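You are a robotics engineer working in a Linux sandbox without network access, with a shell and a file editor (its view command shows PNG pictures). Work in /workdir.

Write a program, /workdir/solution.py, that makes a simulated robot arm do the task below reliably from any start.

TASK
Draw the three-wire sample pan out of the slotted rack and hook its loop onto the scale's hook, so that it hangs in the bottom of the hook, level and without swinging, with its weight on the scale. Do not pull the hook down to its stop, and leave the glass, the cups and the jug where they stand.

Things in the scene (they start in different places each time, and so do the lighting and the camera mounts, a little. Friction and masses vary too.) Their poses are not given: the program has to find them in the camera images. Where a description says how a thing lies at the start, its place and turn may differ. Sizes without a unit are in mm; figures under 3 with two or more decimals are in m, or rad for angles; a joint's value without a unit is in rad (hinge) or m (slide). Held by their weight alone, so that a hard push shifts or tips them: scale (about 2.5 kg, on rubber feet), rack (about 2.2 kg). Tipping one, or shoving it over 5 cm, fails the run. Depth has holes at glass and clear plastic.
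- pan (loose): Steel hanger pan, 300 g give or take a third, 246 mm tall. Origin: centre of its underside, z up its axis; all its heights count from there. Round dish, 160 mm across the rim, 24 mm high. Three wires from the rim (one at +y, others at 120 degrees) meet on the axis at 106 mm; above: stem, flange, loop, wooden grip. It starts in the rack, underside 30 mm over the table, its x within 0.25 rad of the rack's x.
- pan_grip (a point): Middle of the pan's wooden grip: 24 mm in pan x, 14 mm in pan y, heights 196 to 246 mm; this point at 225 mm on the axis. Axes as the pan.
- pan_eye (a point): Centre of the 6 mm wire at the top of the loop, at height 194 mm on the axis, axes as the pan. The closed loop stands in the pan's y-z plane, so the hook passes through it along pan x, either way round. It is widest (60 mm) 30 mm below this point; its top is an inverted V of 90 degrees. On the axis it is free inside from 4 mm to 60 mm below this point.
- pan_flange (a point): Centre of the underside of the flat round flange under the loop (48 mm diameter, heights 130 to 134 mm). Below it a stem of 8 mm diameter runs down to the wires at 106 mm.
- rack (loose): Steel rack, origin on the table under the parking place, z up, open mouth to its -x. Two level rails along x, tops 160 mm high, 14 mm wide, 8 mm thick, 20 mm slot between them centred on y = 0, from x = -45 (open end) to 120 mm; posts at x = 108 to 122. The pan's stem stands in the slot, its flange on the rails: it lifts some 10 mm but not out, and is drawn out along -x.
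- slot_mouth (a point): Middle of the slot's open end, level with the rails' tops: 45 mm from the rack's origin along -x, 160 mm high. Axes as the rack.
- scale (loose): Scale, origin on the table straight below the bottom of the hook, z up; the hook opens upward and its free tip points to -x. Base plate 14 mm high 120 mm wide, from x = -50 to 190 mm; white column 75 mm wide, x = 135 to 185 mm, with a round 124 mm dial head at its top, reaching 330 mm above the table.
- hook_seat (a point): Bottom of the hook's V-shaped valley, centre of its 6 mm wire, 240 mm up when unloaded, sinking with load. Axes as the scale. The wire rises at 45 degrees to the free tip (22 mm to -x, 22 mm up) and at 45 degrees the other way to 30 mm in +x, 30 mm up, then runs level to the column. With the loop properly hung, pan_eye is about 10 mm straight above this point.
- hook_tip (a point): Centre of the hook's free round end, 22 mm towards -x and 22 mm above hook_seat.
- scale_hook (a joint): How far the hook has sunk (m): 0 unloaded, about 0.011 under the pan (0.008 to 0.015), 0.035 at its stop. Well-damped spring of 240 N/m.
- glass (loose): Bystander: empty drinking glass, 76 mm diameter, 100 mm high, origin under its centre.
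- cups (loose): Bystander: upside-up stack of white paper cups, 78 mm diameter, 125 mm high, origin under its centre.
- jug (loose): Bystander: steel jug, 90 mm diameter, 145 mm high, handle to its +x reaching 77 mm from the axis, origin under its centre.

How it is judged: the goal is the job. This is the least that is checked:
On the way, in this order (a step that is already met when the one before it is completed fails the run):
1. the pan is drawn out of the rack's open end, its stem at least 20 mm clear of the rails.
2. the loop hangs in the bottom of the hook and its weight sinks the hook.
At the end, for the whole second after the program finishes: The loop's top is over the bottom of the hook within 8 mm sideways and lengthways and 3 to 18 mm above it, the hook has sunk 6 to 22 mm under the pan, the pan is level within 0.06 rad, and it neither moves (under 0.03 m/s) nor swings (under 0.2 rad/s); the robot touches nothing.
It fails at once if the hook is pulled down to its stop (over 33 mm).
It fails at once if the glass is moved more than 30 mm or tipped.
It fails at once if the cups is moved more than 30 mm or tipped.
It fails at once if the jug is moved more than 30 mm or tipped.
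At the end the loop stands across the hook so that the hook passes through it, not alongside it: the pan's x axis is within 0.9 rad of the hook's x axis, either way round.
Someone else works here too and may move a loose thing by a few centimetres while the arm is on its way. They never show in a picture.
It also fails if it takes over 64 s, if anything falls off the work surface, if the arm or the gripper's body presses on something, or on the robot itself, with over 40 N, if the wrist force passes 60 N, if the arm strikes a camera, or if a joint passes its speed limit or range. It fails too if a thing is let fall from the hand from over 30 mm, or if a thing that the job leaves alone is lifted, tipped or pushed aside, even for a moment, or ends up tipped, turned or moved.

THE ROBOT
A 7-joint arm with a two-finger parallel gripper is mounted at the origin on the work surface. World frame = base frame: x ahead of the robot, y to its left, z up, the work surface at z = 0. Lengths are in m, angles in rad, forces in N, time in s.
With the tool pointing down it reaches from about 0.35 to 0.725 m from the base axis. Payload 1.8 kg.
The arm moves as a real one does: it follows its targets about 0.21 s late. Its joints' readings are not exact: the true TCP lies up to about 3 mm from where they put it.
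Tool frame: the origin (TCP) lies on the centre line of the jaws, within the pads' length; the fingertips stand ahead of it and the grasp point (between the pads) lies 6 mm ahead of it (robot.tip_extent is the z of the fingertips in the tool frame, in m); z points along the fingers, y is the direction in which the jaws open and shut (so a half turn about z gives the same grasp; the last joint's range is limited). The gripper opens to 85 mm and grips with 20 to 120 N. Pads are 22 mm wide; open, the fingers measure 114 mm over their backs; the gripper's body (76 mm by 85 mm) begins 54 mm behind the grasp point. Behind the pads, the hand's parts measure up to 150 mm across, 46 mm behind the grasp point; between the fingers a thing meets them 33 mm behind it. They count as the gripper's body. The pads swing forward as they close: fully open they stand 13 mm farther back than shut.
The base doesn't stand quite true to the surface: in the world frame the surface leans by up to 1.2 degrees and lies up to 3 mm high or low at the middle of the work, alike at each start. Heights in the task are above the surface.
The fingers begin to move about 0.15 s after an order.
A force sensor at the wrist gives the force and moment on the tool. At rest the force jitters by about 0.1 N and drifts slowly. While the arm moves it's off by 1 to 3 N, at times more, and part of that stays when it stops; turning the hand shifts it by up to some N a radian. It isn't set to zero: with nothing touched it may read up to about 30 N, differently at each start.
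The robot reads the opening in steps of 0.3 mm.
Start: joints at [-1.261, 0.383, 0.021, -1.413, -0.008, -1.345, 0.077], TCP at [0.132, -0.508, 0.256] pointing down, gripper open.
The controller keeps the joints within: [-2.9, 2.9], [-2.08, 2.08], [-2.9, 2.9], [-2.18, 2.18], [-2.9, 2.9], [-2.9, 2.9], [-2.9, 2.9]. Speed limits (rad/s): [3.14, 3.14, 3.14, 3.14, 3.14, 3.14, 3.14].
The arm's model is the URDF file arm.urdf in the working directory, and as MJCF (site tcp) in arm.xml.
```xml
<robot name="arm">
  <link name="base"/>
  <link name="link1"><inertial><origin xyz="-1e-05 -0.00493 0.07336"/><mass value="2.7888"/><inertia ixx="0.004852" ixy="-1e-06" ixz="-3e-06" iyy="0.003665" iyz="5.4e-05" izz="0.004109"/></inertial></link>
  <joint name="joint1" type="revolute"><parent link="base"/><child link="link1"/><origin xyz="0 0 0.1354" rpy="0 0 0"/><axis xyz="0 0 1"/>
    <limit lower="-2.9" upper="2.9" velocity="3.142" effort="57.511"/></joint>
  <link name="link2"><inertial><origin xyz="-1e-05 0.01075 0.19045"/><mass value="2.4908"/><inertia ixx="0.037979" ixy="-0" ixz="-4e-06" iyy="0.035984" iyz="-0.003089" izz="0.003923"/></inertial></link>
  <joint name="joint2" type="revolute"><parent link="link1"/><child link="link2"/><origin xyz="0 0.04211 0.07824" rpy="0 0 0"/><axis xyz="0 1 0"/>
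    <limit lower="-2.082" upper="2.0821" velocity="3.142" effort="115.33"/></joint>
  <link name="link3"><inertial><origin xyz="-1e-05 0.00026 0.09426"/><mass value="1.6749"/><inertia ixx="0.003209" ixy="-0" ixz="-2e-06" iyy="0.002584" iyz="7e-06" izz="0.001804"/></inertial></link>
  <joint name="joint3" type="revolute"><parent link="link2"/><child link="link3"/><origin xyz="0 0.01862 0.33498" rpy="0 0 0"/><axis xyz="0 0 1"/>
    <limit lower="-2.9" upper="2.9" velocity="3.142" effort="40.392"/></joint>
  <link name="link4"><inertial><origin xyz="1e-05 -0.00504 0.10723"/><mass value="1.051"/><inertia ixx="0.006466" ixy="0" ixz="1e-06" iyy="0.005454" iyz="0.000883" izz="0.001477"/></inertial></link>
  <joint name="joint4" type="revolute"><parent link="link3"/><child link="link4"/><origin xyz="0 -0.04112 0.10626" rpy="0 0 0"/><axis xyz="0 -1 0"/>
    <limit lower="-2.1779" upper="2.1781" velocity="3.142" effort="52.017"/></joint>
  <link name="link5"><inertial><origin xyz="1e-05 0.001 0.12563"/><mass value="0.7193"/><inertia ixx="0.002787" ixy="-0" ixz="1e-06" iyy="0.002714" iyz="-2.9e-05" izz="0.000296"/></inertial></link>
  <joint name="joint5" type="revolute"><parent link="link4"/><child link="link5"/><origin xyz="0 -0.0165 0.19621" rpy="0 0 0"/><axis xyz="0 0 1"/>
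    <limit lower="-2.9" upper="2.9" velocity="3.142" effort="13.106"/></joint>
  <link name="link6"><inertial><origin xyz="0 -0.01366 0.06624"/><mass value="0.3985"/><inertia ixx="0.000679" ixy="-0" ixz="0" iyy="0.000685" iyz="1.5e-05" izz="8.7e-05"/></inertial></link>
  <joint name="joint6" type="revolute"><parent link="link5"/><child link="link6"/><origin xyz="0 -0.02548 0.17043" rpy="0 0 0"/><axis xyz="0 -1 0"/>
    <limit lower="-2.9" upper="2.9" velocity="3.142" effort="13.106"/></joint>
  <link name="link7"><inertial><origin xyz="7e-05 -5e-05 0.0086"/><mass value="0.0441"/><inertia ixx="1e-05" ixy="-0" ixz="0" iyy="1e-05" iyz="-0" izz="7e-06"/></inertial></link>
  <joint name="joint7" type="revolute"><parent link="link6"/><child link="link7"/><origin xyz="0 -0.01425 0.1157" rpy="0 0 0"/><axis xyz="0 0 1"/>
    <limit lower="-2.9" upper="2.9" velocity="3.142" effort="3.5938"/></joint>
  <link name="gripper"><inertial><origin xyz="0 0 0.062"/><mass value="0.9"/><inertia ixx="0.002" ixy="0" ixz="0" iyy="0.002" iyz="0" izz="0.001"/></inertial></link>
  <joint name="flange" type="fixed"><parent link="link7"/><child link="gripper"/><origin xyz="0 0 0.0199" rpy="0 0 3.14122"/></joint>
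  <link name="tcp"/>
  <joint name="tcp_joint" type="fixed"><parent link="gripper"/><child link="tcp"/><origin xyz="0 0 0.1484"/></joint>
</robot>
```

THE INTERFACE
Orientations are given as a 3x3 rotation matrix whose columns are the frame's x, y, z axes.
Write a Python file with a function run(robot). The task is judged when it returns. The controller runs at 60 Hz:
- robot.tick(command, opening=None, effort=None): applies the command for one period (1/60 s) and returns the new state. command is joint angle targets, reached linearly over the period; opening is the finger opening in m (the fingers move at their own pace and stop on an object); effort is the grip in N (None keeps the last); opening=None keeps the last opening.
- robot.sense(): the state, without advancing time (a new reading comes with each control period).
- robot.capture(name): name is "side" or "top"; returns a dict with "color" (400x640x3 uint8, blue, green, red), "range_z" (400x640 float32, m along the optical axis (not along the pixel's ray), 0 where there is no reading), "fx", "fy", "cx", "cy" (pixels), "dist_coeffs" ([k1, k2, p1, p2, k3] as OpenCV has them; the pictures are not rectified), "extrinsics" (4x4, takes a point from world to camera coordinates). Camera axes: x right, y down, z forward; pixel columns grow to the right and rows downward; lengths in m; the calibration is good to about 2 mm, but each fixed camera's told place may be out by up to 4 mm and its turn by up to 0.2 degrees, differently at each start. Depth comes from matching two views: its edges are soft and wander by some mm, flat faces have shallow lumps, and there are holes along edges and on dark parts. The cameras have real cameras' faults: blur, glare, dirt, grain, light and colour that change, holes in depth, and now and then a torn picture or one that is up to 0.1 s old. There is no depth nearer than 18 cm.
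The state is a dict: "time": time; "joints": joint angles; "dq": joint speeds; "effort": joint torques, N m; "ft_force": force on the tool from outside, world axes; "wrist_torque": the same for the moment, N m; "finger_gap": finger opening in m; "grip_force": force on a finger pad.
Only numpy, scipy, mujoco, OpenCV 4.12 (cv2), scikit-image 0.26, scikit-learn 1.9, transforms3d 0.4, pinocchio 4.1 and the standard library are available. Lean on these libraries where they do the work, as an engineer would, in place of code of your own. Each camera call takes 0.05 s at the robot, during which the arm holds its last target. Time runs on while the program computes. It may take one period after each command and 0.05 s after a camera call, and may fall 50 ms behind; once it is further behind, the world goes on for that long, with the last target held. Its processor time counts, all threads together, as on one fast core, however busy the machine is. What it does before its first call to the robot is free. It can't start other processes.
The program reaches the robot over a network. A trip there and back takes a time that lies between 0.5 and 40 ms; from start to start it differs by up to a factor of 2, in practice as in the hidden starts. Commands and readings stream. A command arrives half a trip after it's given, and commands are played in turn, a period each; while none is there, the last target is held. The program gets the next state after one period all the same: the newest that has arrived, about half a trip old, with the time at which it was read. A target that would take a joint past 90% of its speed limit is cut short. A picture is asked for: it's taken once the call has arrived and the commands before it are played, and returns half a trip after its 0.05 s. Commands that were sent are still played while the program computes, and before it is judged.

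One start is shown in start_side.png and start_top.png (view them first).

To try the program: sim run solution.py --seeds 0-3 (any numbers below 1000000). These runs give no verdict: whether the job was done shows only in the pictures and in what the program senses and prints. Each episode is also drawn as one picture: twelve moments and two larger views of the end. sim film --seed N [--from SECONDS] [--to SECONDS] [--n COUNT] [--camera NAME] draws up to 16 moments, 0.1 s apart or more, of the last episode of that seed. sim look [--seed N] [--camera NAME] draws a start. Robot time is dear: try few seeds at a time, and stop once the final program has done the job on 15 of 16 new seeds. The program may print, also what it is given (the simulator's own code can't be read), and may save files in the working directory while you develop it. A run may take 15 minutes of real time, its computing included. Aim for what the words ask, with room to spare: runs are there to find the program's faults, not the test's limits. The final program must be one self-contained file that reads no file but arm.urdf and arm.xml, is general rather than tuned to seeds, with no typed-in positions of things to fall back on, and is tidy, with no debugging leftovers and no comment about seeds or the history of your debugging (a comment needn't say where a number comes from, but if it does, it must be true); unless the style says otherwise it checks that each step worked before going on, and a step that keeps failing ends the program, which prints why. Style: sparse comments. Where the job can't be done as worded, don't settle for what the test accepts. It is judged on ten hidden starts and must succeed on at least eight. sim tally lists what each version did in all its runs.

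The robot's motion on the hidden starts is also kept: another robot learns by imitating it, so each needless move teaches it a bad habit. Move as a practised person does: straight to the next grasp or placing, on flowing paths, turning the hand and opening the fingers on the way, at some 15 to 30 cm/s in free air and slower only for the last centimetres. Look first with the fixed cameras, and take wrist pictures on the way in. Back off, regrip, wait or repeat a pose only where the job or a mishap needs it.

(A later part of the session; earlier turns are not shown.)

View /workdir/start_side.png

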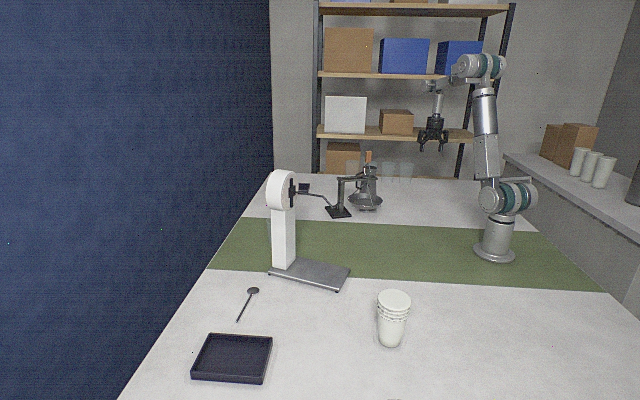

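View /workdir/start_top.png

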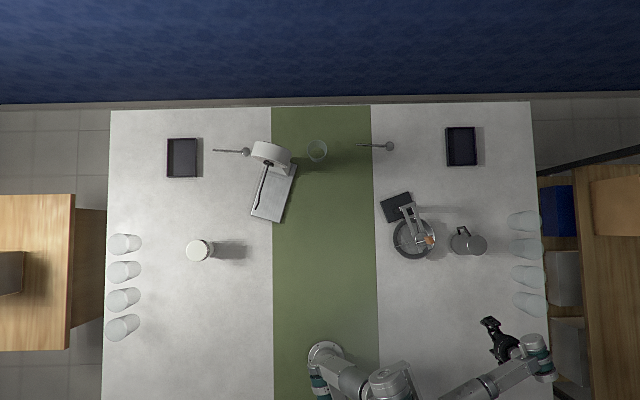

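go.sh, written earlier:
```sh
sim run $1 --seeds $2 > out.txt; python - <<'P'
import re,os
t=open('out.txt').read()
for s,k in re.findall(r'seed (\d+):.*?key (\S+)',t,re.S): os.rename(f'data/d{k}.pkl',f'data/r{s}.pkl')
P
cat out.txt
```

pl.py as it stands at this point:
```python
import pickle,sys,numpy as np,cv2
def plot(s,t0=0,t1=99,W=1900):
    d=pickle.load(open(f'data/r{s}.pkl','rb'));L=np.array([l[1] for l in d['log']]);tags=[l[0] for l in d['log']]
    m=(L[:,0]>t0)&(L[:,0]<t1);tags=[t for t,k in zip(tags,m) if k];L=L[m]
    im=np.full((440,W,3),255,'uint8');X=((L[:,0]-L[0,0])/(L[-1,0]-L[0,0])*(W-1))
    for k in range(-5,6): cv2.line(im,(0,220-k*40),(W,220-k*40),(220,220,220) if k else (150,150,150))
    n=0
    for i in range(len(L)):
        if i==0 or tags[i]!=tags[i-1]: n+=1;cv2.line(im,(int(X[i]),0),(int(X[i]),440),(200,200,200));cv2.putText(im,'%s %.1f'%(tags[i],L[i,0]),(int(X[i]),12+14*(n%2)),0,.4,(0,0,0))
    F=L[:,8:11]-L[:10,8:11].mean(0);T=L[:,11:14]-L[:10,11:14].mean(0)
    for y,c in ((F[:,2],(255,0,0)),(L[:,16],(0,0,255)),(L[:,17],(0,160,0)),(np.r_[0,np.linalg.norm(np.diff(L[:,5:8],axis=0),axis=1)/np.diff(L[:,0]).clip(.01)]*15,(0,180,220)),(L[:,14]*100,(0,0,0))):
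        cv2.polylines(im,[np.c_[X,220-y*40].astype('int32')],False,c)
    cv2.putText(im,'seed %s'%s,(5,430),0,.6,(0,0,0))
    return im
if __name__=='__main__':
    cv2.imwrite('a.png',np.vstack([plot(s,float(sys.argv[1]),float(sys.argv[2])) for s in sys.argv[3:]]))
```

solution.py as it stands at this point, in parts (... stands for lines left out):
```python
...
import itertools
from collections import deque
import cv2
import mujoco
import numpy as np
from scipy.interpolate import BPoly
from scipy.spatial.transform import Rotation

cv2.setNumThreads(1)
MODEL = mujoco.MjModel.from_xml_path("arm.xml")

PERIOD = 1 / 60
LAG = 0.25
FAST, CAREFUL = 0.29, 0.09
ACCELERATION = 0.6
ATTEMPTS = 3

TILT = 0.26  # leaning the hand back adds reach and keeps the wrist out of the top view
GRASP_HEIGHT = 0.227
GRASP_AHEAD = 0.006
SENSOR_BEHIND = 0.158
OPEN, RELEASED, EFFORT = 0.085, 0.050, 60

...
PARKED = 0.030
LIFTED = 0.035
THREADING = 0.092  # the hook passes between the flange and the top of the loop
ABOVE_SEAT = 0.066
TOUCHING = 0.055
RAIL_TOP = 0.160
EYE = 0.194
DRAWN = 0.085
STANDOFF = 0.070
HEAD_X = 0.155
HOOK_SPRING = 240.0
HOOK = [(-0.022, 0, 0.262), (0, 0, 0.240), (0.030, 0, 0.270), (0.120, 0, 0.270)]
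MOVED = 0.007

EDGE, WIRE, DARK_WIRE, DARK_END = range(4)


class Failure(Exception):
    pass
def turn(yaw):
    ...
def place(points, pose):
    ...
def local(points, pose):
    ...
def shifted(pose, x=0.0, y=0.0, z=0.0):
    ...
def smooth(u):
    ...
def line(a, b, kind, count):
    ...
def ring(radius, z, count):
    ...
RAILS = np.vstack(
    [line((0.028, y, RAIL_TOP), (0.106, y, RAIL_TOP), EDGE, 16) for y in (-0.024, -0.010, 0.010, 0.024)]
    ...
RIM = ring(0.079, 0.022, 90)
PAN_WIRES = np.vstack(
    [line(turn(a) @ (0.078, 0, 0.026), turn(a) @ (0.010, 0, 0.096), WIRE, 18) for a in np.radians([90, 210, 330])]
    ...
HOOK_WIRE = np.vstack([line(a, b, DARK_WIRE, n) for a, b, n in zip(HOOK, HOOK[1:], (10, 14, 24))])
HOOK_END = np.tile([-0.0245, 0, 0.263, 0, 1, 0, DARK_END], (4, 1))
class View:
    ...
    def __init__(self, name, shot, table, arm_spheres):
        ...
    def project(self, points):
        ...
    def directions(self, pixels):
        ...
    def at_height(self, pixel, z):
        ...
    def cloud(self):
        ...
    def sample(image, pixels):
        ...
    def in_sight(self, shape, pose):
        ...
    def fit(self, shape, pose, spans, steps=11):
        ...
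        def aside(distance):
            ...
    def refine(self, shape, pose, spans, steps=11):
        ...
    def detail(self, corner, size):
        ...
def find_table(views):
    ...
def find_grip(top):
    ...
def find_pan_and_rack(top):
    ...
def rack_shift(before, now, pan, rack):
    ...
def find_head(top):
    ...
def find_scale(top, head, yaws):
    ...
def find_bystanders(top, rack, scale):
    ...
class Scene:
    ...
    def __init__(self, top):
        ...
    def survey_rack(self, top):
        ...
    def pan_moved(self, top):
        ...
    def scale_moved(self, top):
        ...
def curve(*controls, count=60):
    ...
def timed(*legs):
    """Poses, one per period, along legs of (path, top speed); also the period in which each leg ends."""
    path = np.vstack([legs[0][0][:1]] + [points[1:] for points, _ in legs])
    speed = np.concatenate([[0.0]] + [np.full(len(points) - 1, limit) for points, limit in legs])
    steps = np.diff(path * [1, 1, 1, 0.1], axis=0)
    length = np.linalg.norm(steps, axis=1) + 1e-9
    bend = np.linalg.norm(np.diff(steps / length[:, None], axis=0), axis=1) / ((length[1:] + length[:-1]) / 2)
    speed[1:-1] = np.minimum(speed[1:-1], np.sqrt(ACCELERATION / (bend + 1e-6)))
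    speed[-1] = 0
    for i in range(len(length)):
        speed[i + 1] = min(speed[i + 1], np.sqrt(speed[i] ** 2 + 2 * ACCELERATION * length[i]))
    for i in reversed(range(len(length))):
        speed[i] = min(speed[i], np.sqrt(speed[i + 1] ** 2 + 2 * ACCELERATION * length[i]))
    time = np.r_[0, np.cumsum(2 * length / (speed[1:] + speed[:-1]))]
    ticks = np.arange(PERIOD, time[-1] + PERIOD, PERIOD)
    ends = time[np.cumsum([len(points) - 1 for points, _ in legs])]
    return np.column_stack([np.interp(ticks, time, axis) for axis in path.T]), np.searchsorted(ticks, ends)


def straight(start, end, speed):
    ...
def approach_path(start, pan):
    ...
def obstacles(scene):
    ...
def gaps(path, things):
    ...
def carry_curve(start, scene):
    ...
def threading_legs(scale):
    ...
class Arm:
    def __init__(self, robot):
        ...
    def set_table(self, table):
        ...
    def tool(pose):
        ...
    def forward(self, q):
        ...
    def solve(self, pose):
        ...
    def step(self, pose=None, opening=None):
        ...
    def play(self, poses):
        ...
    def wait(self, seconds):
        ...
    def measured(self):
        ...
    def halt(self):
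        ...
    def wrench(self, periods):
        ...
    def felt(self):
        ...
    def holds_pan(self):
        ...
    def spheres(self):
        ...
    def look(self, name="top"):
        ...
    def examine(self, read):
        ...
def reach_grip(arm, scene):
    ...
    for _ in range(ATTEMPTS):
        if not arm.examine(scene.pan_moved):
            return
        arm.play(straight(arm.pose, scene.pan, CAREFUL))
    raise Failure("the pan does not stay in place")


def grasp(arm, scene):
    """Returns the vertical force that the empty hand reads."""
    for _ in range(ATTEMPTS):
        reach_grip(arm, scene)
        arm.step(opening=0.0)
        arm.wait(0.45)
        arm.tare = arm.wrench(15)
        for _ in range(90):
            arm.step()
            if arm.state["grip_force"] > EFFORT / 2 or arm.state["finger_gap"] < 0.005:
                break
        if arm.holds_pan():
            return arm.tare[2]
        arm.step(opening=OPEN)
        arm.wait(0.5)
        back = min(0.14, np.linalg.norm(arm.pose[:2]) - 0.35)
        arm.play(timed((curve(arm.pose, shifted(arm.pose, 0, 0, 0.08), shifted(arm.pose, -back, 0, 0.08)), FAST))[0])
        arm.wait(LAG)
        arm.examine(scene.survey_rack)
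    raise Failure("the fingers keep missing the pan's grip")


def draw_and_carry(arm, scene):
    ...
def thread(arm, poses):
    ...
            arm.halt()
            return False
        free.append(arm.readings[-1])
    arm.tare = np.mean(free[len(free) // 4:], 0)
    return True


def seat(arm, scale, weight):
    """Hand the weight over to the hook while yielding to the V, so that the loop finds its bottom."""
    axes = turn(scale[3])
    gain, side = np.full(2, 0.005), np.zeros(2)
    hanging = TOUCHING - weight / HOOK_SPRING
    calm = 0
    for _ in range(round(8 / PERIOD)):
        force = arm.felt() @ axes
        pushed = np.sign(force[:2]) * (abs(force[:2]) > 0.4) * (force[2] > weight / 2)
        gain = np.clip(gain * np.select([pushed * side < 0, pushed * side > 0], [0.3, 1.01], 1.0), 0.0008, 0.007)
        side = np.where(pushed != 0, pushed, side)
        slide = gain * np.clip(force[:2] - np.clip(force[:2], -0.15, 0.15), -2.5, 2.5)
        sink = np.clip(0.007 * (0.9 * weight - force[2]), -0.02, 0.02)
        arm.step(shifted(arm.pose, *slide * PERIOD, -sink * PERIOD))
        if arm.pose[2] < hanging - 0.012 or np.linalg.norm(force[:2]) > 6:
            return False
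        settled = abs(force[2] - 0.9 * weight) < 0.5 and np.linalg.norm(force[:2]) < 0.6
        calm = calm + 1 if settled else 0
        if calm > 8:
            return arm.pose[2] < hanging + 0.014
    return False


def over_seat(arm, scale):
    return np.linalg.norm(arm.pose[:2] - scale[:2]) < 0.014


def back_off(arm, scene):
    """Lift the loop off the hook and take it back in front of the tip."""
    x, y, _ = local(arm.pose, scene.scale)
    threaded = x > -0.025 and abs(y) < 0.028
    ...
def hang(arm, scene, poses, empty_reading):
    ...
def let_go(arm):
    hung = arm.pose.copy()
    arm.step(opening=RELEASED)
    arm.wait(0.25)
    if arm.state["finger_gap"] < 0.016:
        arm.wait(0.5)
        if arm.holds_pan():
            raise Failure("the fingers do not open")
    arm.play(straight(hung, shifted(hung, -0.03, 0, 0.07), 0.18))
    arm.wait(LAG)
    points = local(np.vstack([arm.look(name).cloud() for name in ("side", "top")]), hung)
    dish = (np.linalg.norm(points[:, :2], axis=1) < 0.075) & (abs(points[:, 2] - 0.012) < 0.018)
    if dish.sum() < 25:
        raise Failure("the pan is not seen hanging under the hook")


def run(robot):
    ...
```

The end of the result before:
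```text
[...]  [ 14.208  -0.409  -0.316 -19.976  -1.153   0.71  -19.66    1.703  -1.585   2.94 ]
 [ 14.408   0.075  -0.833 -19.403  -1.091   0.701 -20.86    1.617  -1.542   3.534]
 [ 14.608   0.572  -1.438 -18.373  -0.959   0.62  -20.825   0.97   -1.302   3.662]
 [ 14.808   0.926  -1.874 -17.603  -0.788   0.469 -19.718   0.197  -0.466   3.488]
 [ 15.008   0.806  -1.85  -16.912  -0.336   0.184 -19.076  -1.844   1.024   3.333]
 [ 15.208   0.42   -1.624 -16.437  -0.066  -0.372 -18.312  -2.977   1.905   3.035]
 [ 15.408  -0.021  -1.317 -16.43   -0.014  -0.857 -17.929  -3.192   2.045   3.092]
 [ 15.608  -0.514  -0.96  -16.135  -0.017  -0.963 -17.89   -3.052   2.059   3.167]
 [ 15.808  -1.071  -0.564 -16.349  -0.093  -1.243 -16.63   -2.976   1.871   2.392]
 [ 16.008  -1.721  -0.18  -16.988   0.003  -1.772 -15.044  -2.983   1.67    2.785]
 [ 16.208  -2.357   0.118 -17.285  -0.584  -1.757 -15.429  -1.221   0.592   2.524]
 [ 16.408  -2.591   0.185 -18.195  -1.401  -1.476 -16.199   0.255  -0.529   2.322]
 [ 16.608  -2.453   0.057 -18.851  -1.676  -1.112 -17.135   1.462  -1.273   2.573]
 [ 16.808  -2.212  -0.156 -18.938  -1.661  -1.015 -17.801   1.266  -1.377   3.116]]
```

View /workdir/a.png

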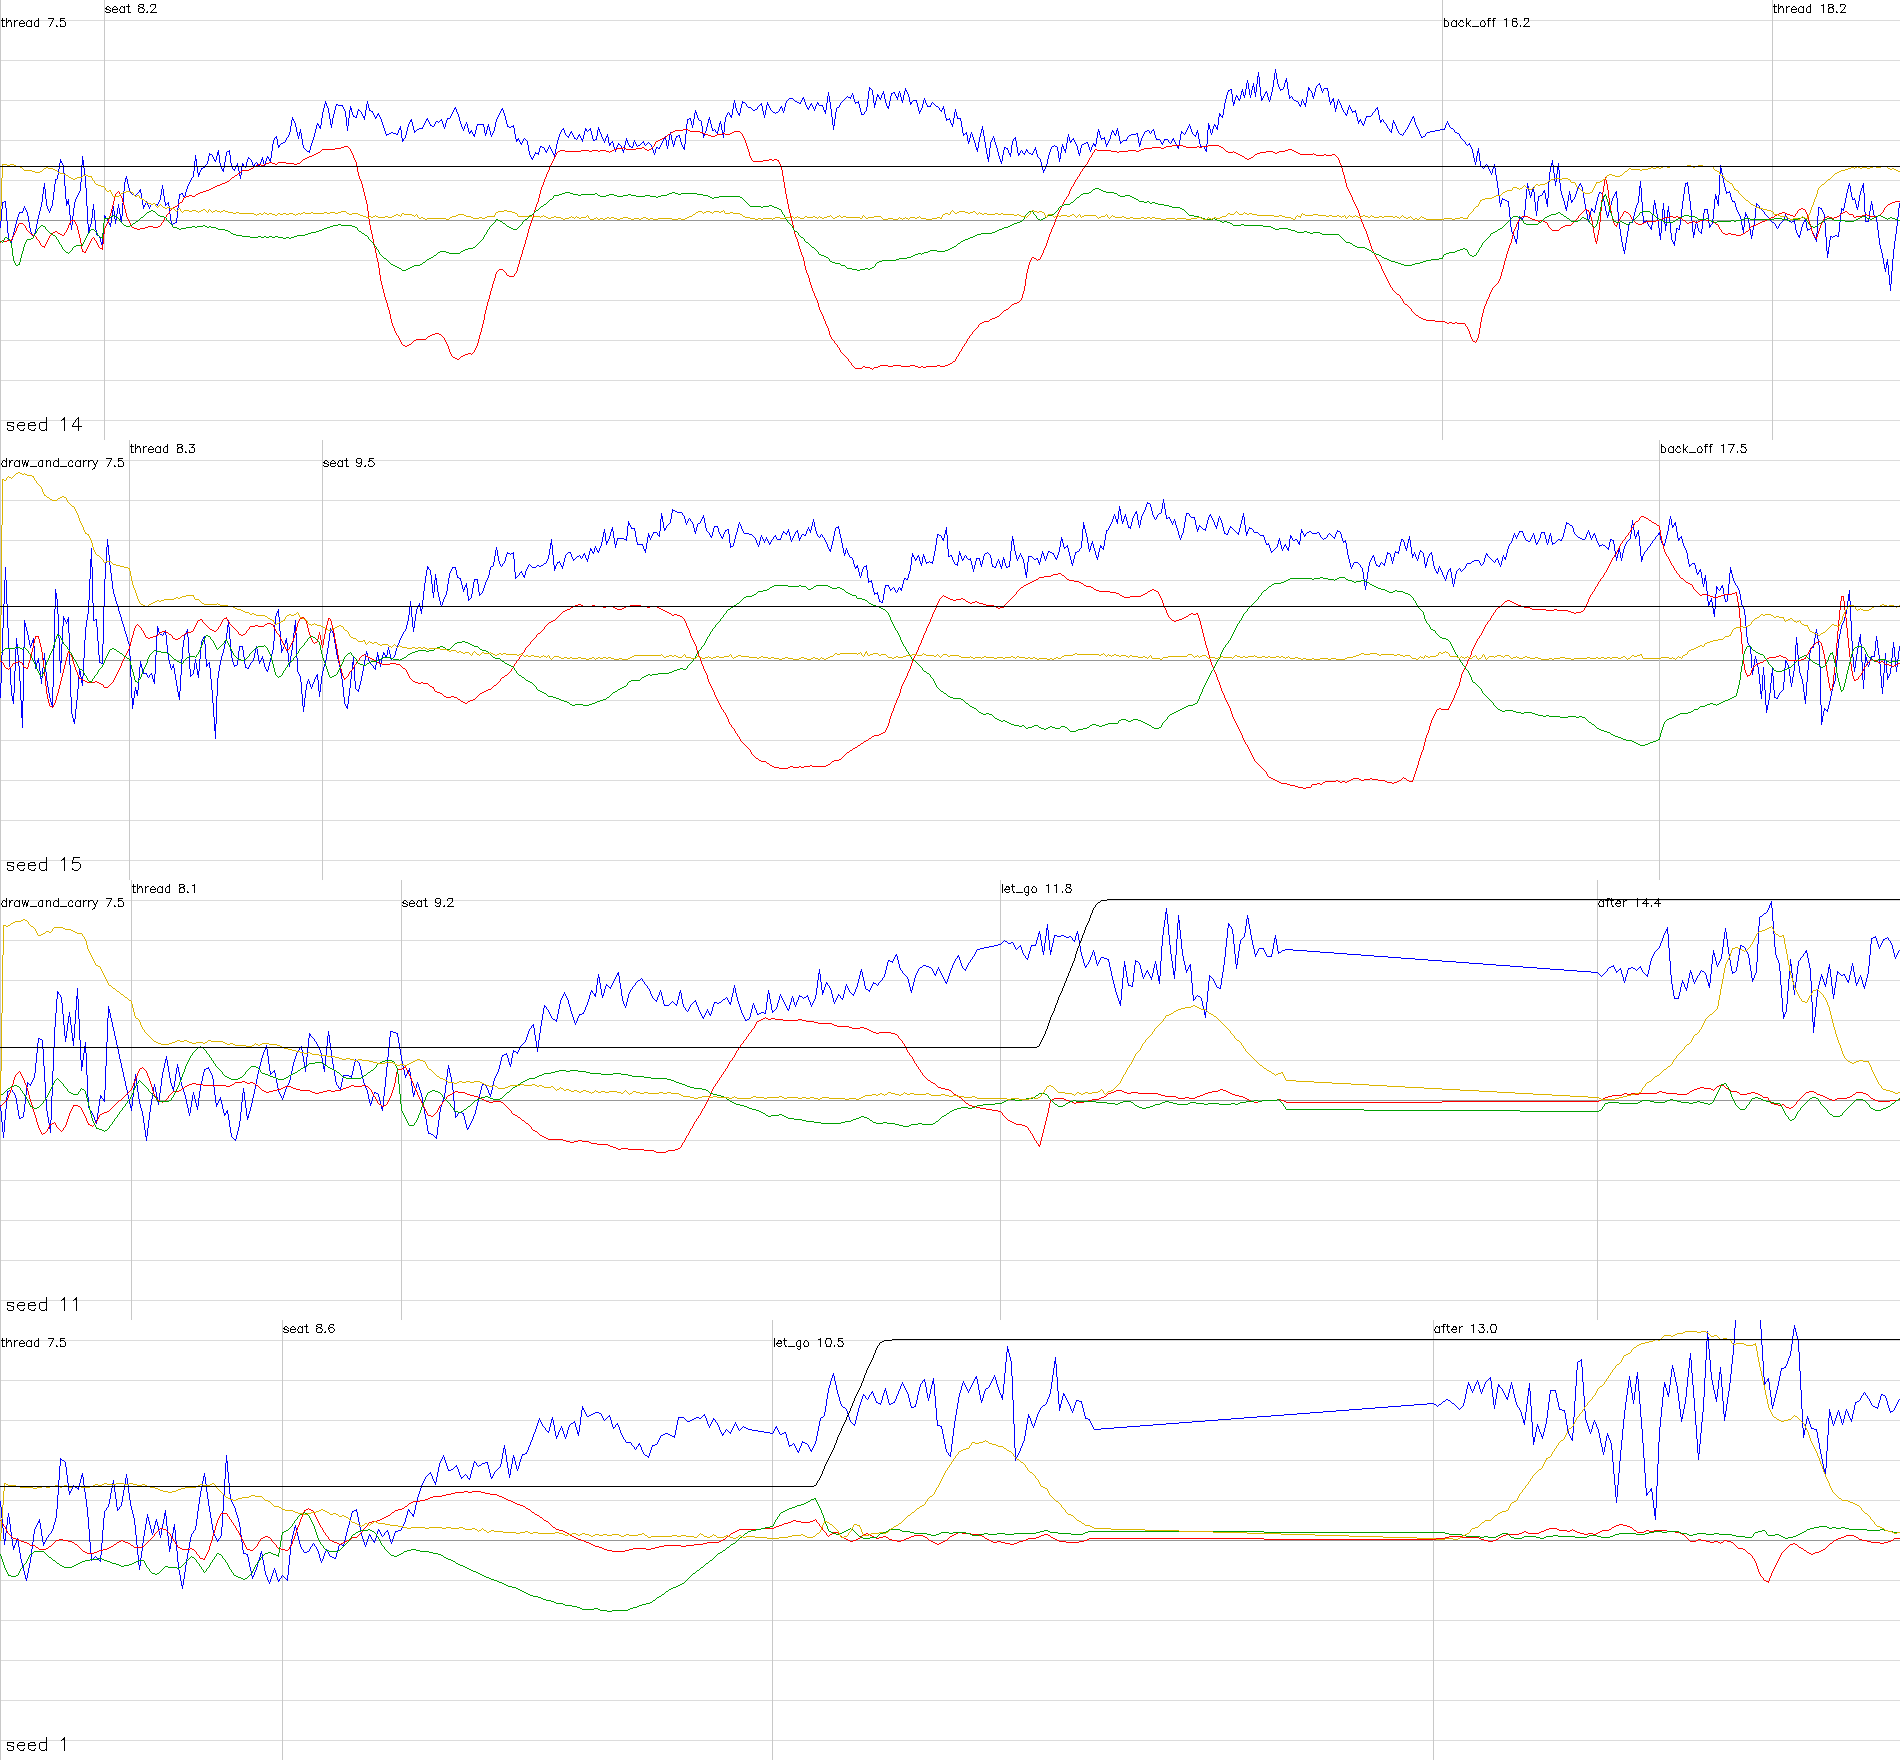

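```bash
cd /workdir; python - <<'E'
t=open('solution.py').read()
a=t.index("def seat(");b=t.index("def over_seat(")
t=t[:a]+'''def seat(arm, scale, weight):
    """Hand the weight over to the hook while yielding to the V, so that the loop finds its bottom."""
    hanging = TOUCHING - weight / HOOK_SPRING
    side, crossed = np.zeros(2), np.full(2, -np.inf)
    calm = 0
    for _ in range(round(7 / PERIOD)):
        force = arm.felt() @ turn(scale[3])
        push, excess = force[:2], force[2] - 0.9 * weight
        # The V is stiff, so at its bottom the push changes sides rather than fading.
        pushed = np.sign(push) * (abs(push) > 0.4) * (force[2] > weight / 2)
        crossing = pushed * side < 0
        crossed[crossing] = arm.clock
        side = np.where(pushed != 0, pushed, side)
        at_bottom = arm.clock - crossed < 1.0
        slide = np.where(at_bottom, 0.0006, 0.005) * np.clip(push - np.clip(push, -0.15, 0.15), -2.5, 2.5) * PERIOD
        slide += crossing * local(arm.measured(), np.append(arm.pose[:3], scale[3]))[:2]
        arm.step(shifted(arm.pose, *slide, np.clip(0.008 * excess, -0.02, 0.02) * PERIOD))
        if arm.pose[2] < hanging - 0.012 or np.linalg.norm(push) > 6:
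            return False
        calm = calm + 1 if abs(excess) < 0.55 and all(at_bottom | (abs(push) < 0.45)) else 0
        if calm > 6:
            return arm.pose[2] < hanging + 0.012
    return False


'''+t[b:]
a=t.index("        arm.step(opening=0.0)");b=t.index("        if arm.holds_pan():\n            return arm.tare")
t=t[:a]+"        close_fingers(arm)\n"+t[b:]
t=t.replace('''def grasp(arm, scene):''','''def close_fingers(arm):
    """The last part is slow: squaring the grip up at full speed would jerk the wrist."""
    arm.step(opening=0.024)
    arm.wait(0.4)
    arm.tare = arm.wrench(15)
    for opening in np.arange(0.024, 0, -0.028 * PERIOD):
        arm.step(opening=opening)
        if arm.state["grip_force"] > 10:
            break
    arm.step(opening=0.0)
    arm.wait(0.1)


def grasp(arm, scene):''')
open('solution.py','w').write(t)
E
cat solution.py dev.py > e2.py; bash go.sh e2.py 8,10,14,15;python pl.py 3 13 8 10 14 15
```

View /workdir/a.png

```text
seed 8: ran (16.3 s)
  peaks : {'wrist_N': 3.25, 'joint_speed': 0.64}
    thread True t 9.4 off [ 0.  0. 66.] gap 13.4
    seat True t 10.7 off [ 1.3 -0.1 51.1] gap 13.4 W 2.58
    The pan hangs on the hook.
    done 12.2 pan [ 554.4  140.9   30.  -282. ] scale [ 462. -235.    0.  198.] ps [0. 0.] [0. 0.] hs [ 1.3 -3.7] [ 1.1 -2.5]
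    dq 2.00 j7 t 7.5 draw_and_carry grip-seat [ 1.  -1.8] swing p-p mm [0.3 0.3] dish-seat [-1.5 -0.6] 0.44
seed 10: ran (16.99 s)
  peaks : {'wrist_N': 3.38, 'joint_speed': 0.28}
    thread True t 9.7 off [ 0.  0. 66.] gap 13.4
    seat True t 11.0 off [ 1.5 -0.  51.1] gap 13.4 W 3.07
    The pan hangs on the hook.
    done 12.5 pan [642.1 129.7  30.  308.9] scale [ 531.4 -350.2    0.  -254. ] ps [-0. -0.] [-0. -0.] hs [-1.2 -0.7] [-1.3 -1. ]
    dq 0.84 j1 t 1.7 reach_grip grip-seat [0.6 1.4] swing p-p mm [0.4 0.1] dish-seat [ 0.  -2.4] 0.50
seed 14: ran (16.52 s)
  peaks : {'wrist_N': 3.21, 'joint_speed': 0.3}
    thread True t 8.6 off [ 0.  0. 66.] gap 13.4
    seat True t 10.6 off [ 3.2 -3.6 53.4] gap 13.4 W 2.22
    The pan hangs on the hook.
    done 12.0 pan [ 666.1 -144.7   30.   216.4] scale [657.5 165.3   0.  250. ] ps [ 0. -0.] [ 0. -0.] hs [ 1.5 -0.9] [-0.8 -0. ]
    dq 0.93 j7 t 6.5 draw_and_carry grip-seat [3.5 4.4] swing p-p mm [0.3 1.8] dish-seat [ 3.  -0.6] 0.59
seed 15: ran (16.86 s)
  peaks : {'wrist_N': 4.39, 'joint_speed': 0.33}
    thread True t 9.9 off [ 0.  0. 66.] gap 13.4
    seat True t 11.2 off [-0.8 -0.1 47.9] gap 13.4 W 3.39
    The pan hangs on the hook.
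    done 12.6 pan [675.  156.   30.  -76.7] scale [ 490.  -274.4    0.  -326. ] ps [-0. -0.] [-0. -0.] hs [-0.6  0.3] [-1.  -1.5]
    dq 1.03 j7 t 8.2 draw_and_carry grip-seat [1.1 3. ] swing p-p mm [0.2 0.1] dish-seat [-1.5 -0.9] 0.46
4 run
```

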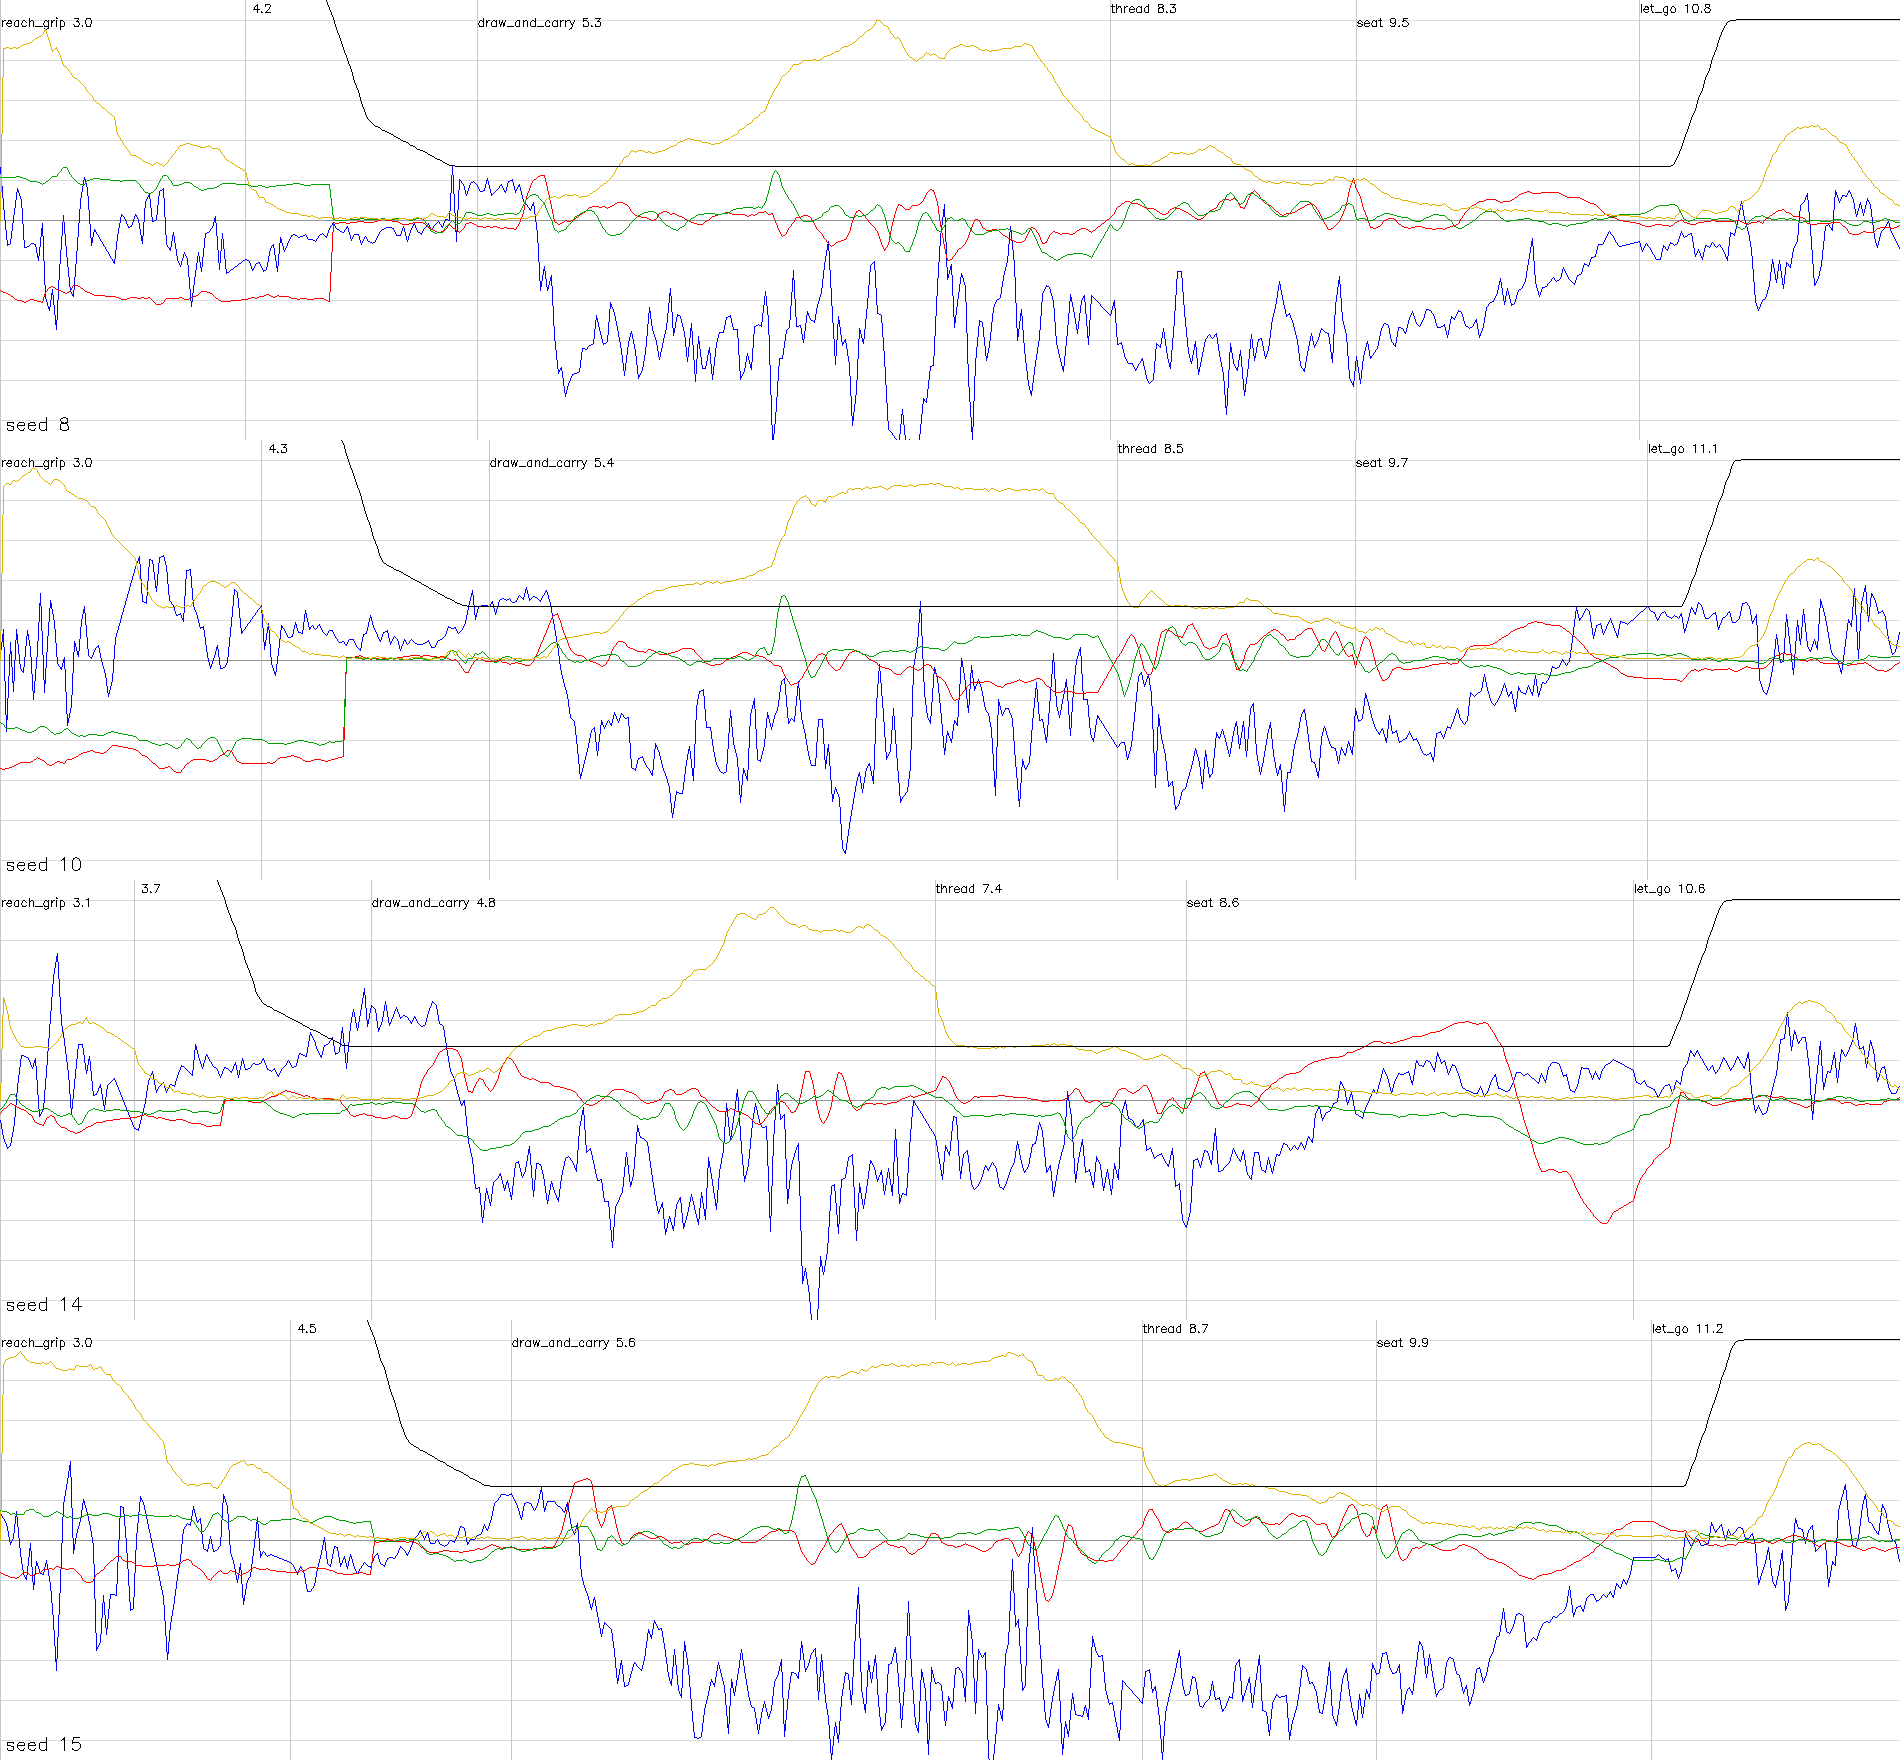

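```bash
cd /workdir; python - <<'E'
t=open('solution.py').read()
t=t.replace('''    speed[-1] = 0
''','''    bearing = np.arctan2(path[:, 1], path[:, 0])
    turning = np.maximum(abs(np.diff(bearing)), abs(np.diff(path[:, 3] - bearing)))
    speed[1:] = np.minimum(speed[1:], TURN_RATE * length / (turning + 1e-9))
    speed[-1] = 0
''').replace("ACCELERATION = 0.6\n","ACCELERATION = 0.6\nTURN_RATE = 1.3\n").replace("MOVED = 0.007","MOVED = 0.008")
open('solution.py','w').write(t)
E
cat > fake.py <<'E'

_hang=hang;_grasp=grasp
def hang(arm,sc,poses,e):
    if FS is not None:
        d=turn(sc.scale[3])@[*FS,0];real=arm.examine;n=[0]
        def ex(read):
            n[0]+=1
            return False if n[0]==1 else real(read)
        arm.examine=ex
        sc.scale=sc.scale+[*d,0];sc.head=sc.head+d
        arm.play(straight(arm.pose,poses[0]+[*d,0],.1));poses=timed(*threading_legs(sc.scale))[0]
    return _hang(arm,sc,poses,e)
def grasp(arm,sc):
    if FR is not None:
        d=np.r_[turn(sc.rack[3])@[*FR[:2],0],0];sc.pan=sc.pan+d;sc.rack=sc.rack+d;real=arm.examine;n=[0]
        def ex(read):
            n[0]+=1;G['sc']=sc
            return False if n[0]<=FR[2] else real(read)
        arm.examine=ex
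    return _grasp(arm,sc)
E
i=0; while read s fs fr; do (echo "FS=$fs;FR=$fr"; cat solution.py dev.py fake.py) > f$i.py; (sim run f$i.py --seeds $s > o$i.txt; echo "FS=$fs FR=$fr" >> o$i.txt) ; i=$((i+1)); done <<'E'
2 (-.028,0) (.02,.02,0)
5 (.035,0) (0,.025,1)
6 (0,.02) (-.035,0,2)
7 (-.015,-.028) (.03,0,1)
E
cat o[0-3].txt | grep -vE "key|printed|drawn" | sed "s|(forces.*limit)||"; python - <<'P'
import re,os
t=''.join(open(f'o{i}.txt').read() for i in range(4))
for s,k in re.findall(r'seed (\d+):.*?key (\S+)',t,re.S): os.rename(f'data/d{k}.pkl',f'data/r{s}.pkl')
P
python pl.py 2 30 2 5 6 7
```

View /workdir/a.png

```text
seed 2: ran (21.72 s)
  peaks : {'wrist_N': 4.64, 'joint_speed': 0.47}
    PAN MOVED [ 511.8  186.2   30.  -361.4] [ 515.2  186.8    0.  -328.9]
    thread True t 10.1 off [ 0.  0. 66.] gap 13.4
    seat False t 11.2 off [ 0.   0.6 55.1] gap 13.4 W 3.80
    SCALE MOVED [24.7 -5.9  0.   6. ]
    thread True t 14.1 off [ 0.  0. 66.] gap 13.4
    seat True t 15.8 off [ 2.  -3.  48.6] gap 13.4 W 3.80
    The pan hangs on the hook.
    done 17.3 pan [ 511.8  186.2   30.  -361.4] scale [ 599.9 -169.3    0.  -278. ] ps [0. 0.] [0. 0.] hs [27.2 -7.5] [ 0.6 -0.2] [-0.3 -1.3]
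    dq 1.38 j7 t 7.8 draw_and_carry grip-seat [2.9 2.5] swing p-p mm [1.  1.4] dish-seat [ 0.6 -2.4] 0.35
1 run
FS=(-.028,0) FR=(.02,.02,0)
seed 5: ran (30.36 s)
  peaks : {'wrist_N': 4.24, 'joint_speed': 0.28}
    PAN MOVED [ 594.8 -286.8   30.  -358.1] [ 590.4 -285.     0.  -325.6]
    thread True t 9.7 off [ 0.  0. 66.] gap 13.4
    seat False t 11.3 off [ 0.3 -1.3 72.9] gap 13.4 W 3.05
    SCALE MOVED [-45.7   1.9   0.   24. ]
    thread True t 14.7 off [ 0.  0. 66.] gap 13.4
    seat False t 15.7 off [ 1.1  2.2 53.5] gap 13.4 W 3.60
    thread True t 18.9 off [ 0.  0. 66.] gap 13.4
    seat False t 19.9 off [ 1.2  2.3 54.7] gap 13.4 W 3.49
    thread True t 23.1 off [ 0.  0. 66.] gap 13.4
    seat False t 24.1 off [ 1.2  1.9 53.2] gap 13.4 W 3.52
    Stopped: the loop does not find the bottom of the hook.
    done 26.0 pan [ 594.8 -286.8   30.  -358.1] scale [ 615.5  183.5    0.  -132. ] ps [-0. -0.] [-0. -0.] hs [-34.4   5.9] [-1.  1.] [-1.   0.5] [-0.5  0.7] [-0.2  1.2] [ 0.  -0.4] [0.4 1.6]
    dq 0.76 j7 t 6.6 draw_and_carry grip-seat [  94.4 -460.3] swing p-p mm [1.1 0.1] dish-seat [12.9  6.9] 0.15
1 run
FS=(.035,0) FR=(0,.025,1)
seed 6: ran (25.08 s)
  peaks : {'wrist_N': 4.02, 'joint_speed': 0.52}
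    thread False t 15.2 off [-26.5   1.6  91.5] gap 13.4
    SCALE MOVED [ -1.8 -19.9   0.    2. ]
    thread True t 17.6 off [ 0.  0. 66.] gap 13.4
    seat True t 19.2 off [-1.  -1.1 48.8] gap 13.4 W 3.03
    The pan hangs on the hook.
    done 20.7 pan [ 578.1  226.6   30.  -346.4] scale [ 566.3 -245.3    0.   -82. ] ps [-0. -0.] [-0. -0.] hs [ -1.5 -21.1] [ 0.2 -3.3] [0.3 0.3]
    dq 1.63 j7 t 13.1 draw_and_carry grip-seat [ 1.8 -0.5] swing p-p mm [0.6 0.2] dish-seat [ 1.5 -2.1] 0.43
1 run
FS=(0,.02) FR=(-.035,0,2)
seed 7: ran (22.95 s)
  peaks : {'wrist_N': 7.49, 'joint_speed': 0.56}
    PAN MOVED [ 590.2 -210.9   30.    53.8] [ 594.1 -207.2    0.   216.3]
    thread True t 9.9 off [ 0.  0. 66.] gap 13.4
    seat False t 11.8 off [-0.1  0.1 29.2] gap 13.4 W 3.30
    SCALE MOVED [21.5 23.8  0.   6. ]
    thread True t 15.4 off [ 0.  0. 66.] gap 13.4
    seat True t 17.4 off [ 1.1  8.1 51.5] gap 13.4 W 2.78
    The pan hangs on the hook.
    done 18.9 pan [ 590.2 -210.9   30.    53.8] scale [ 457.   192.7    0.  -188. ] ps [ 0. -0.] [ 0. -0.] hs [20.  23.3] [-0.9  1.8] [-1.1  1.9]
    dq 1.76 j7 t 4.9  grip-seat [-3.1  9.9] swing p-p mm [0.4 0.7] dish-seat [-1.5  9. ] 0.63
1 run
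FS=(-.015,-.028) FR=(.03,0,1)
```

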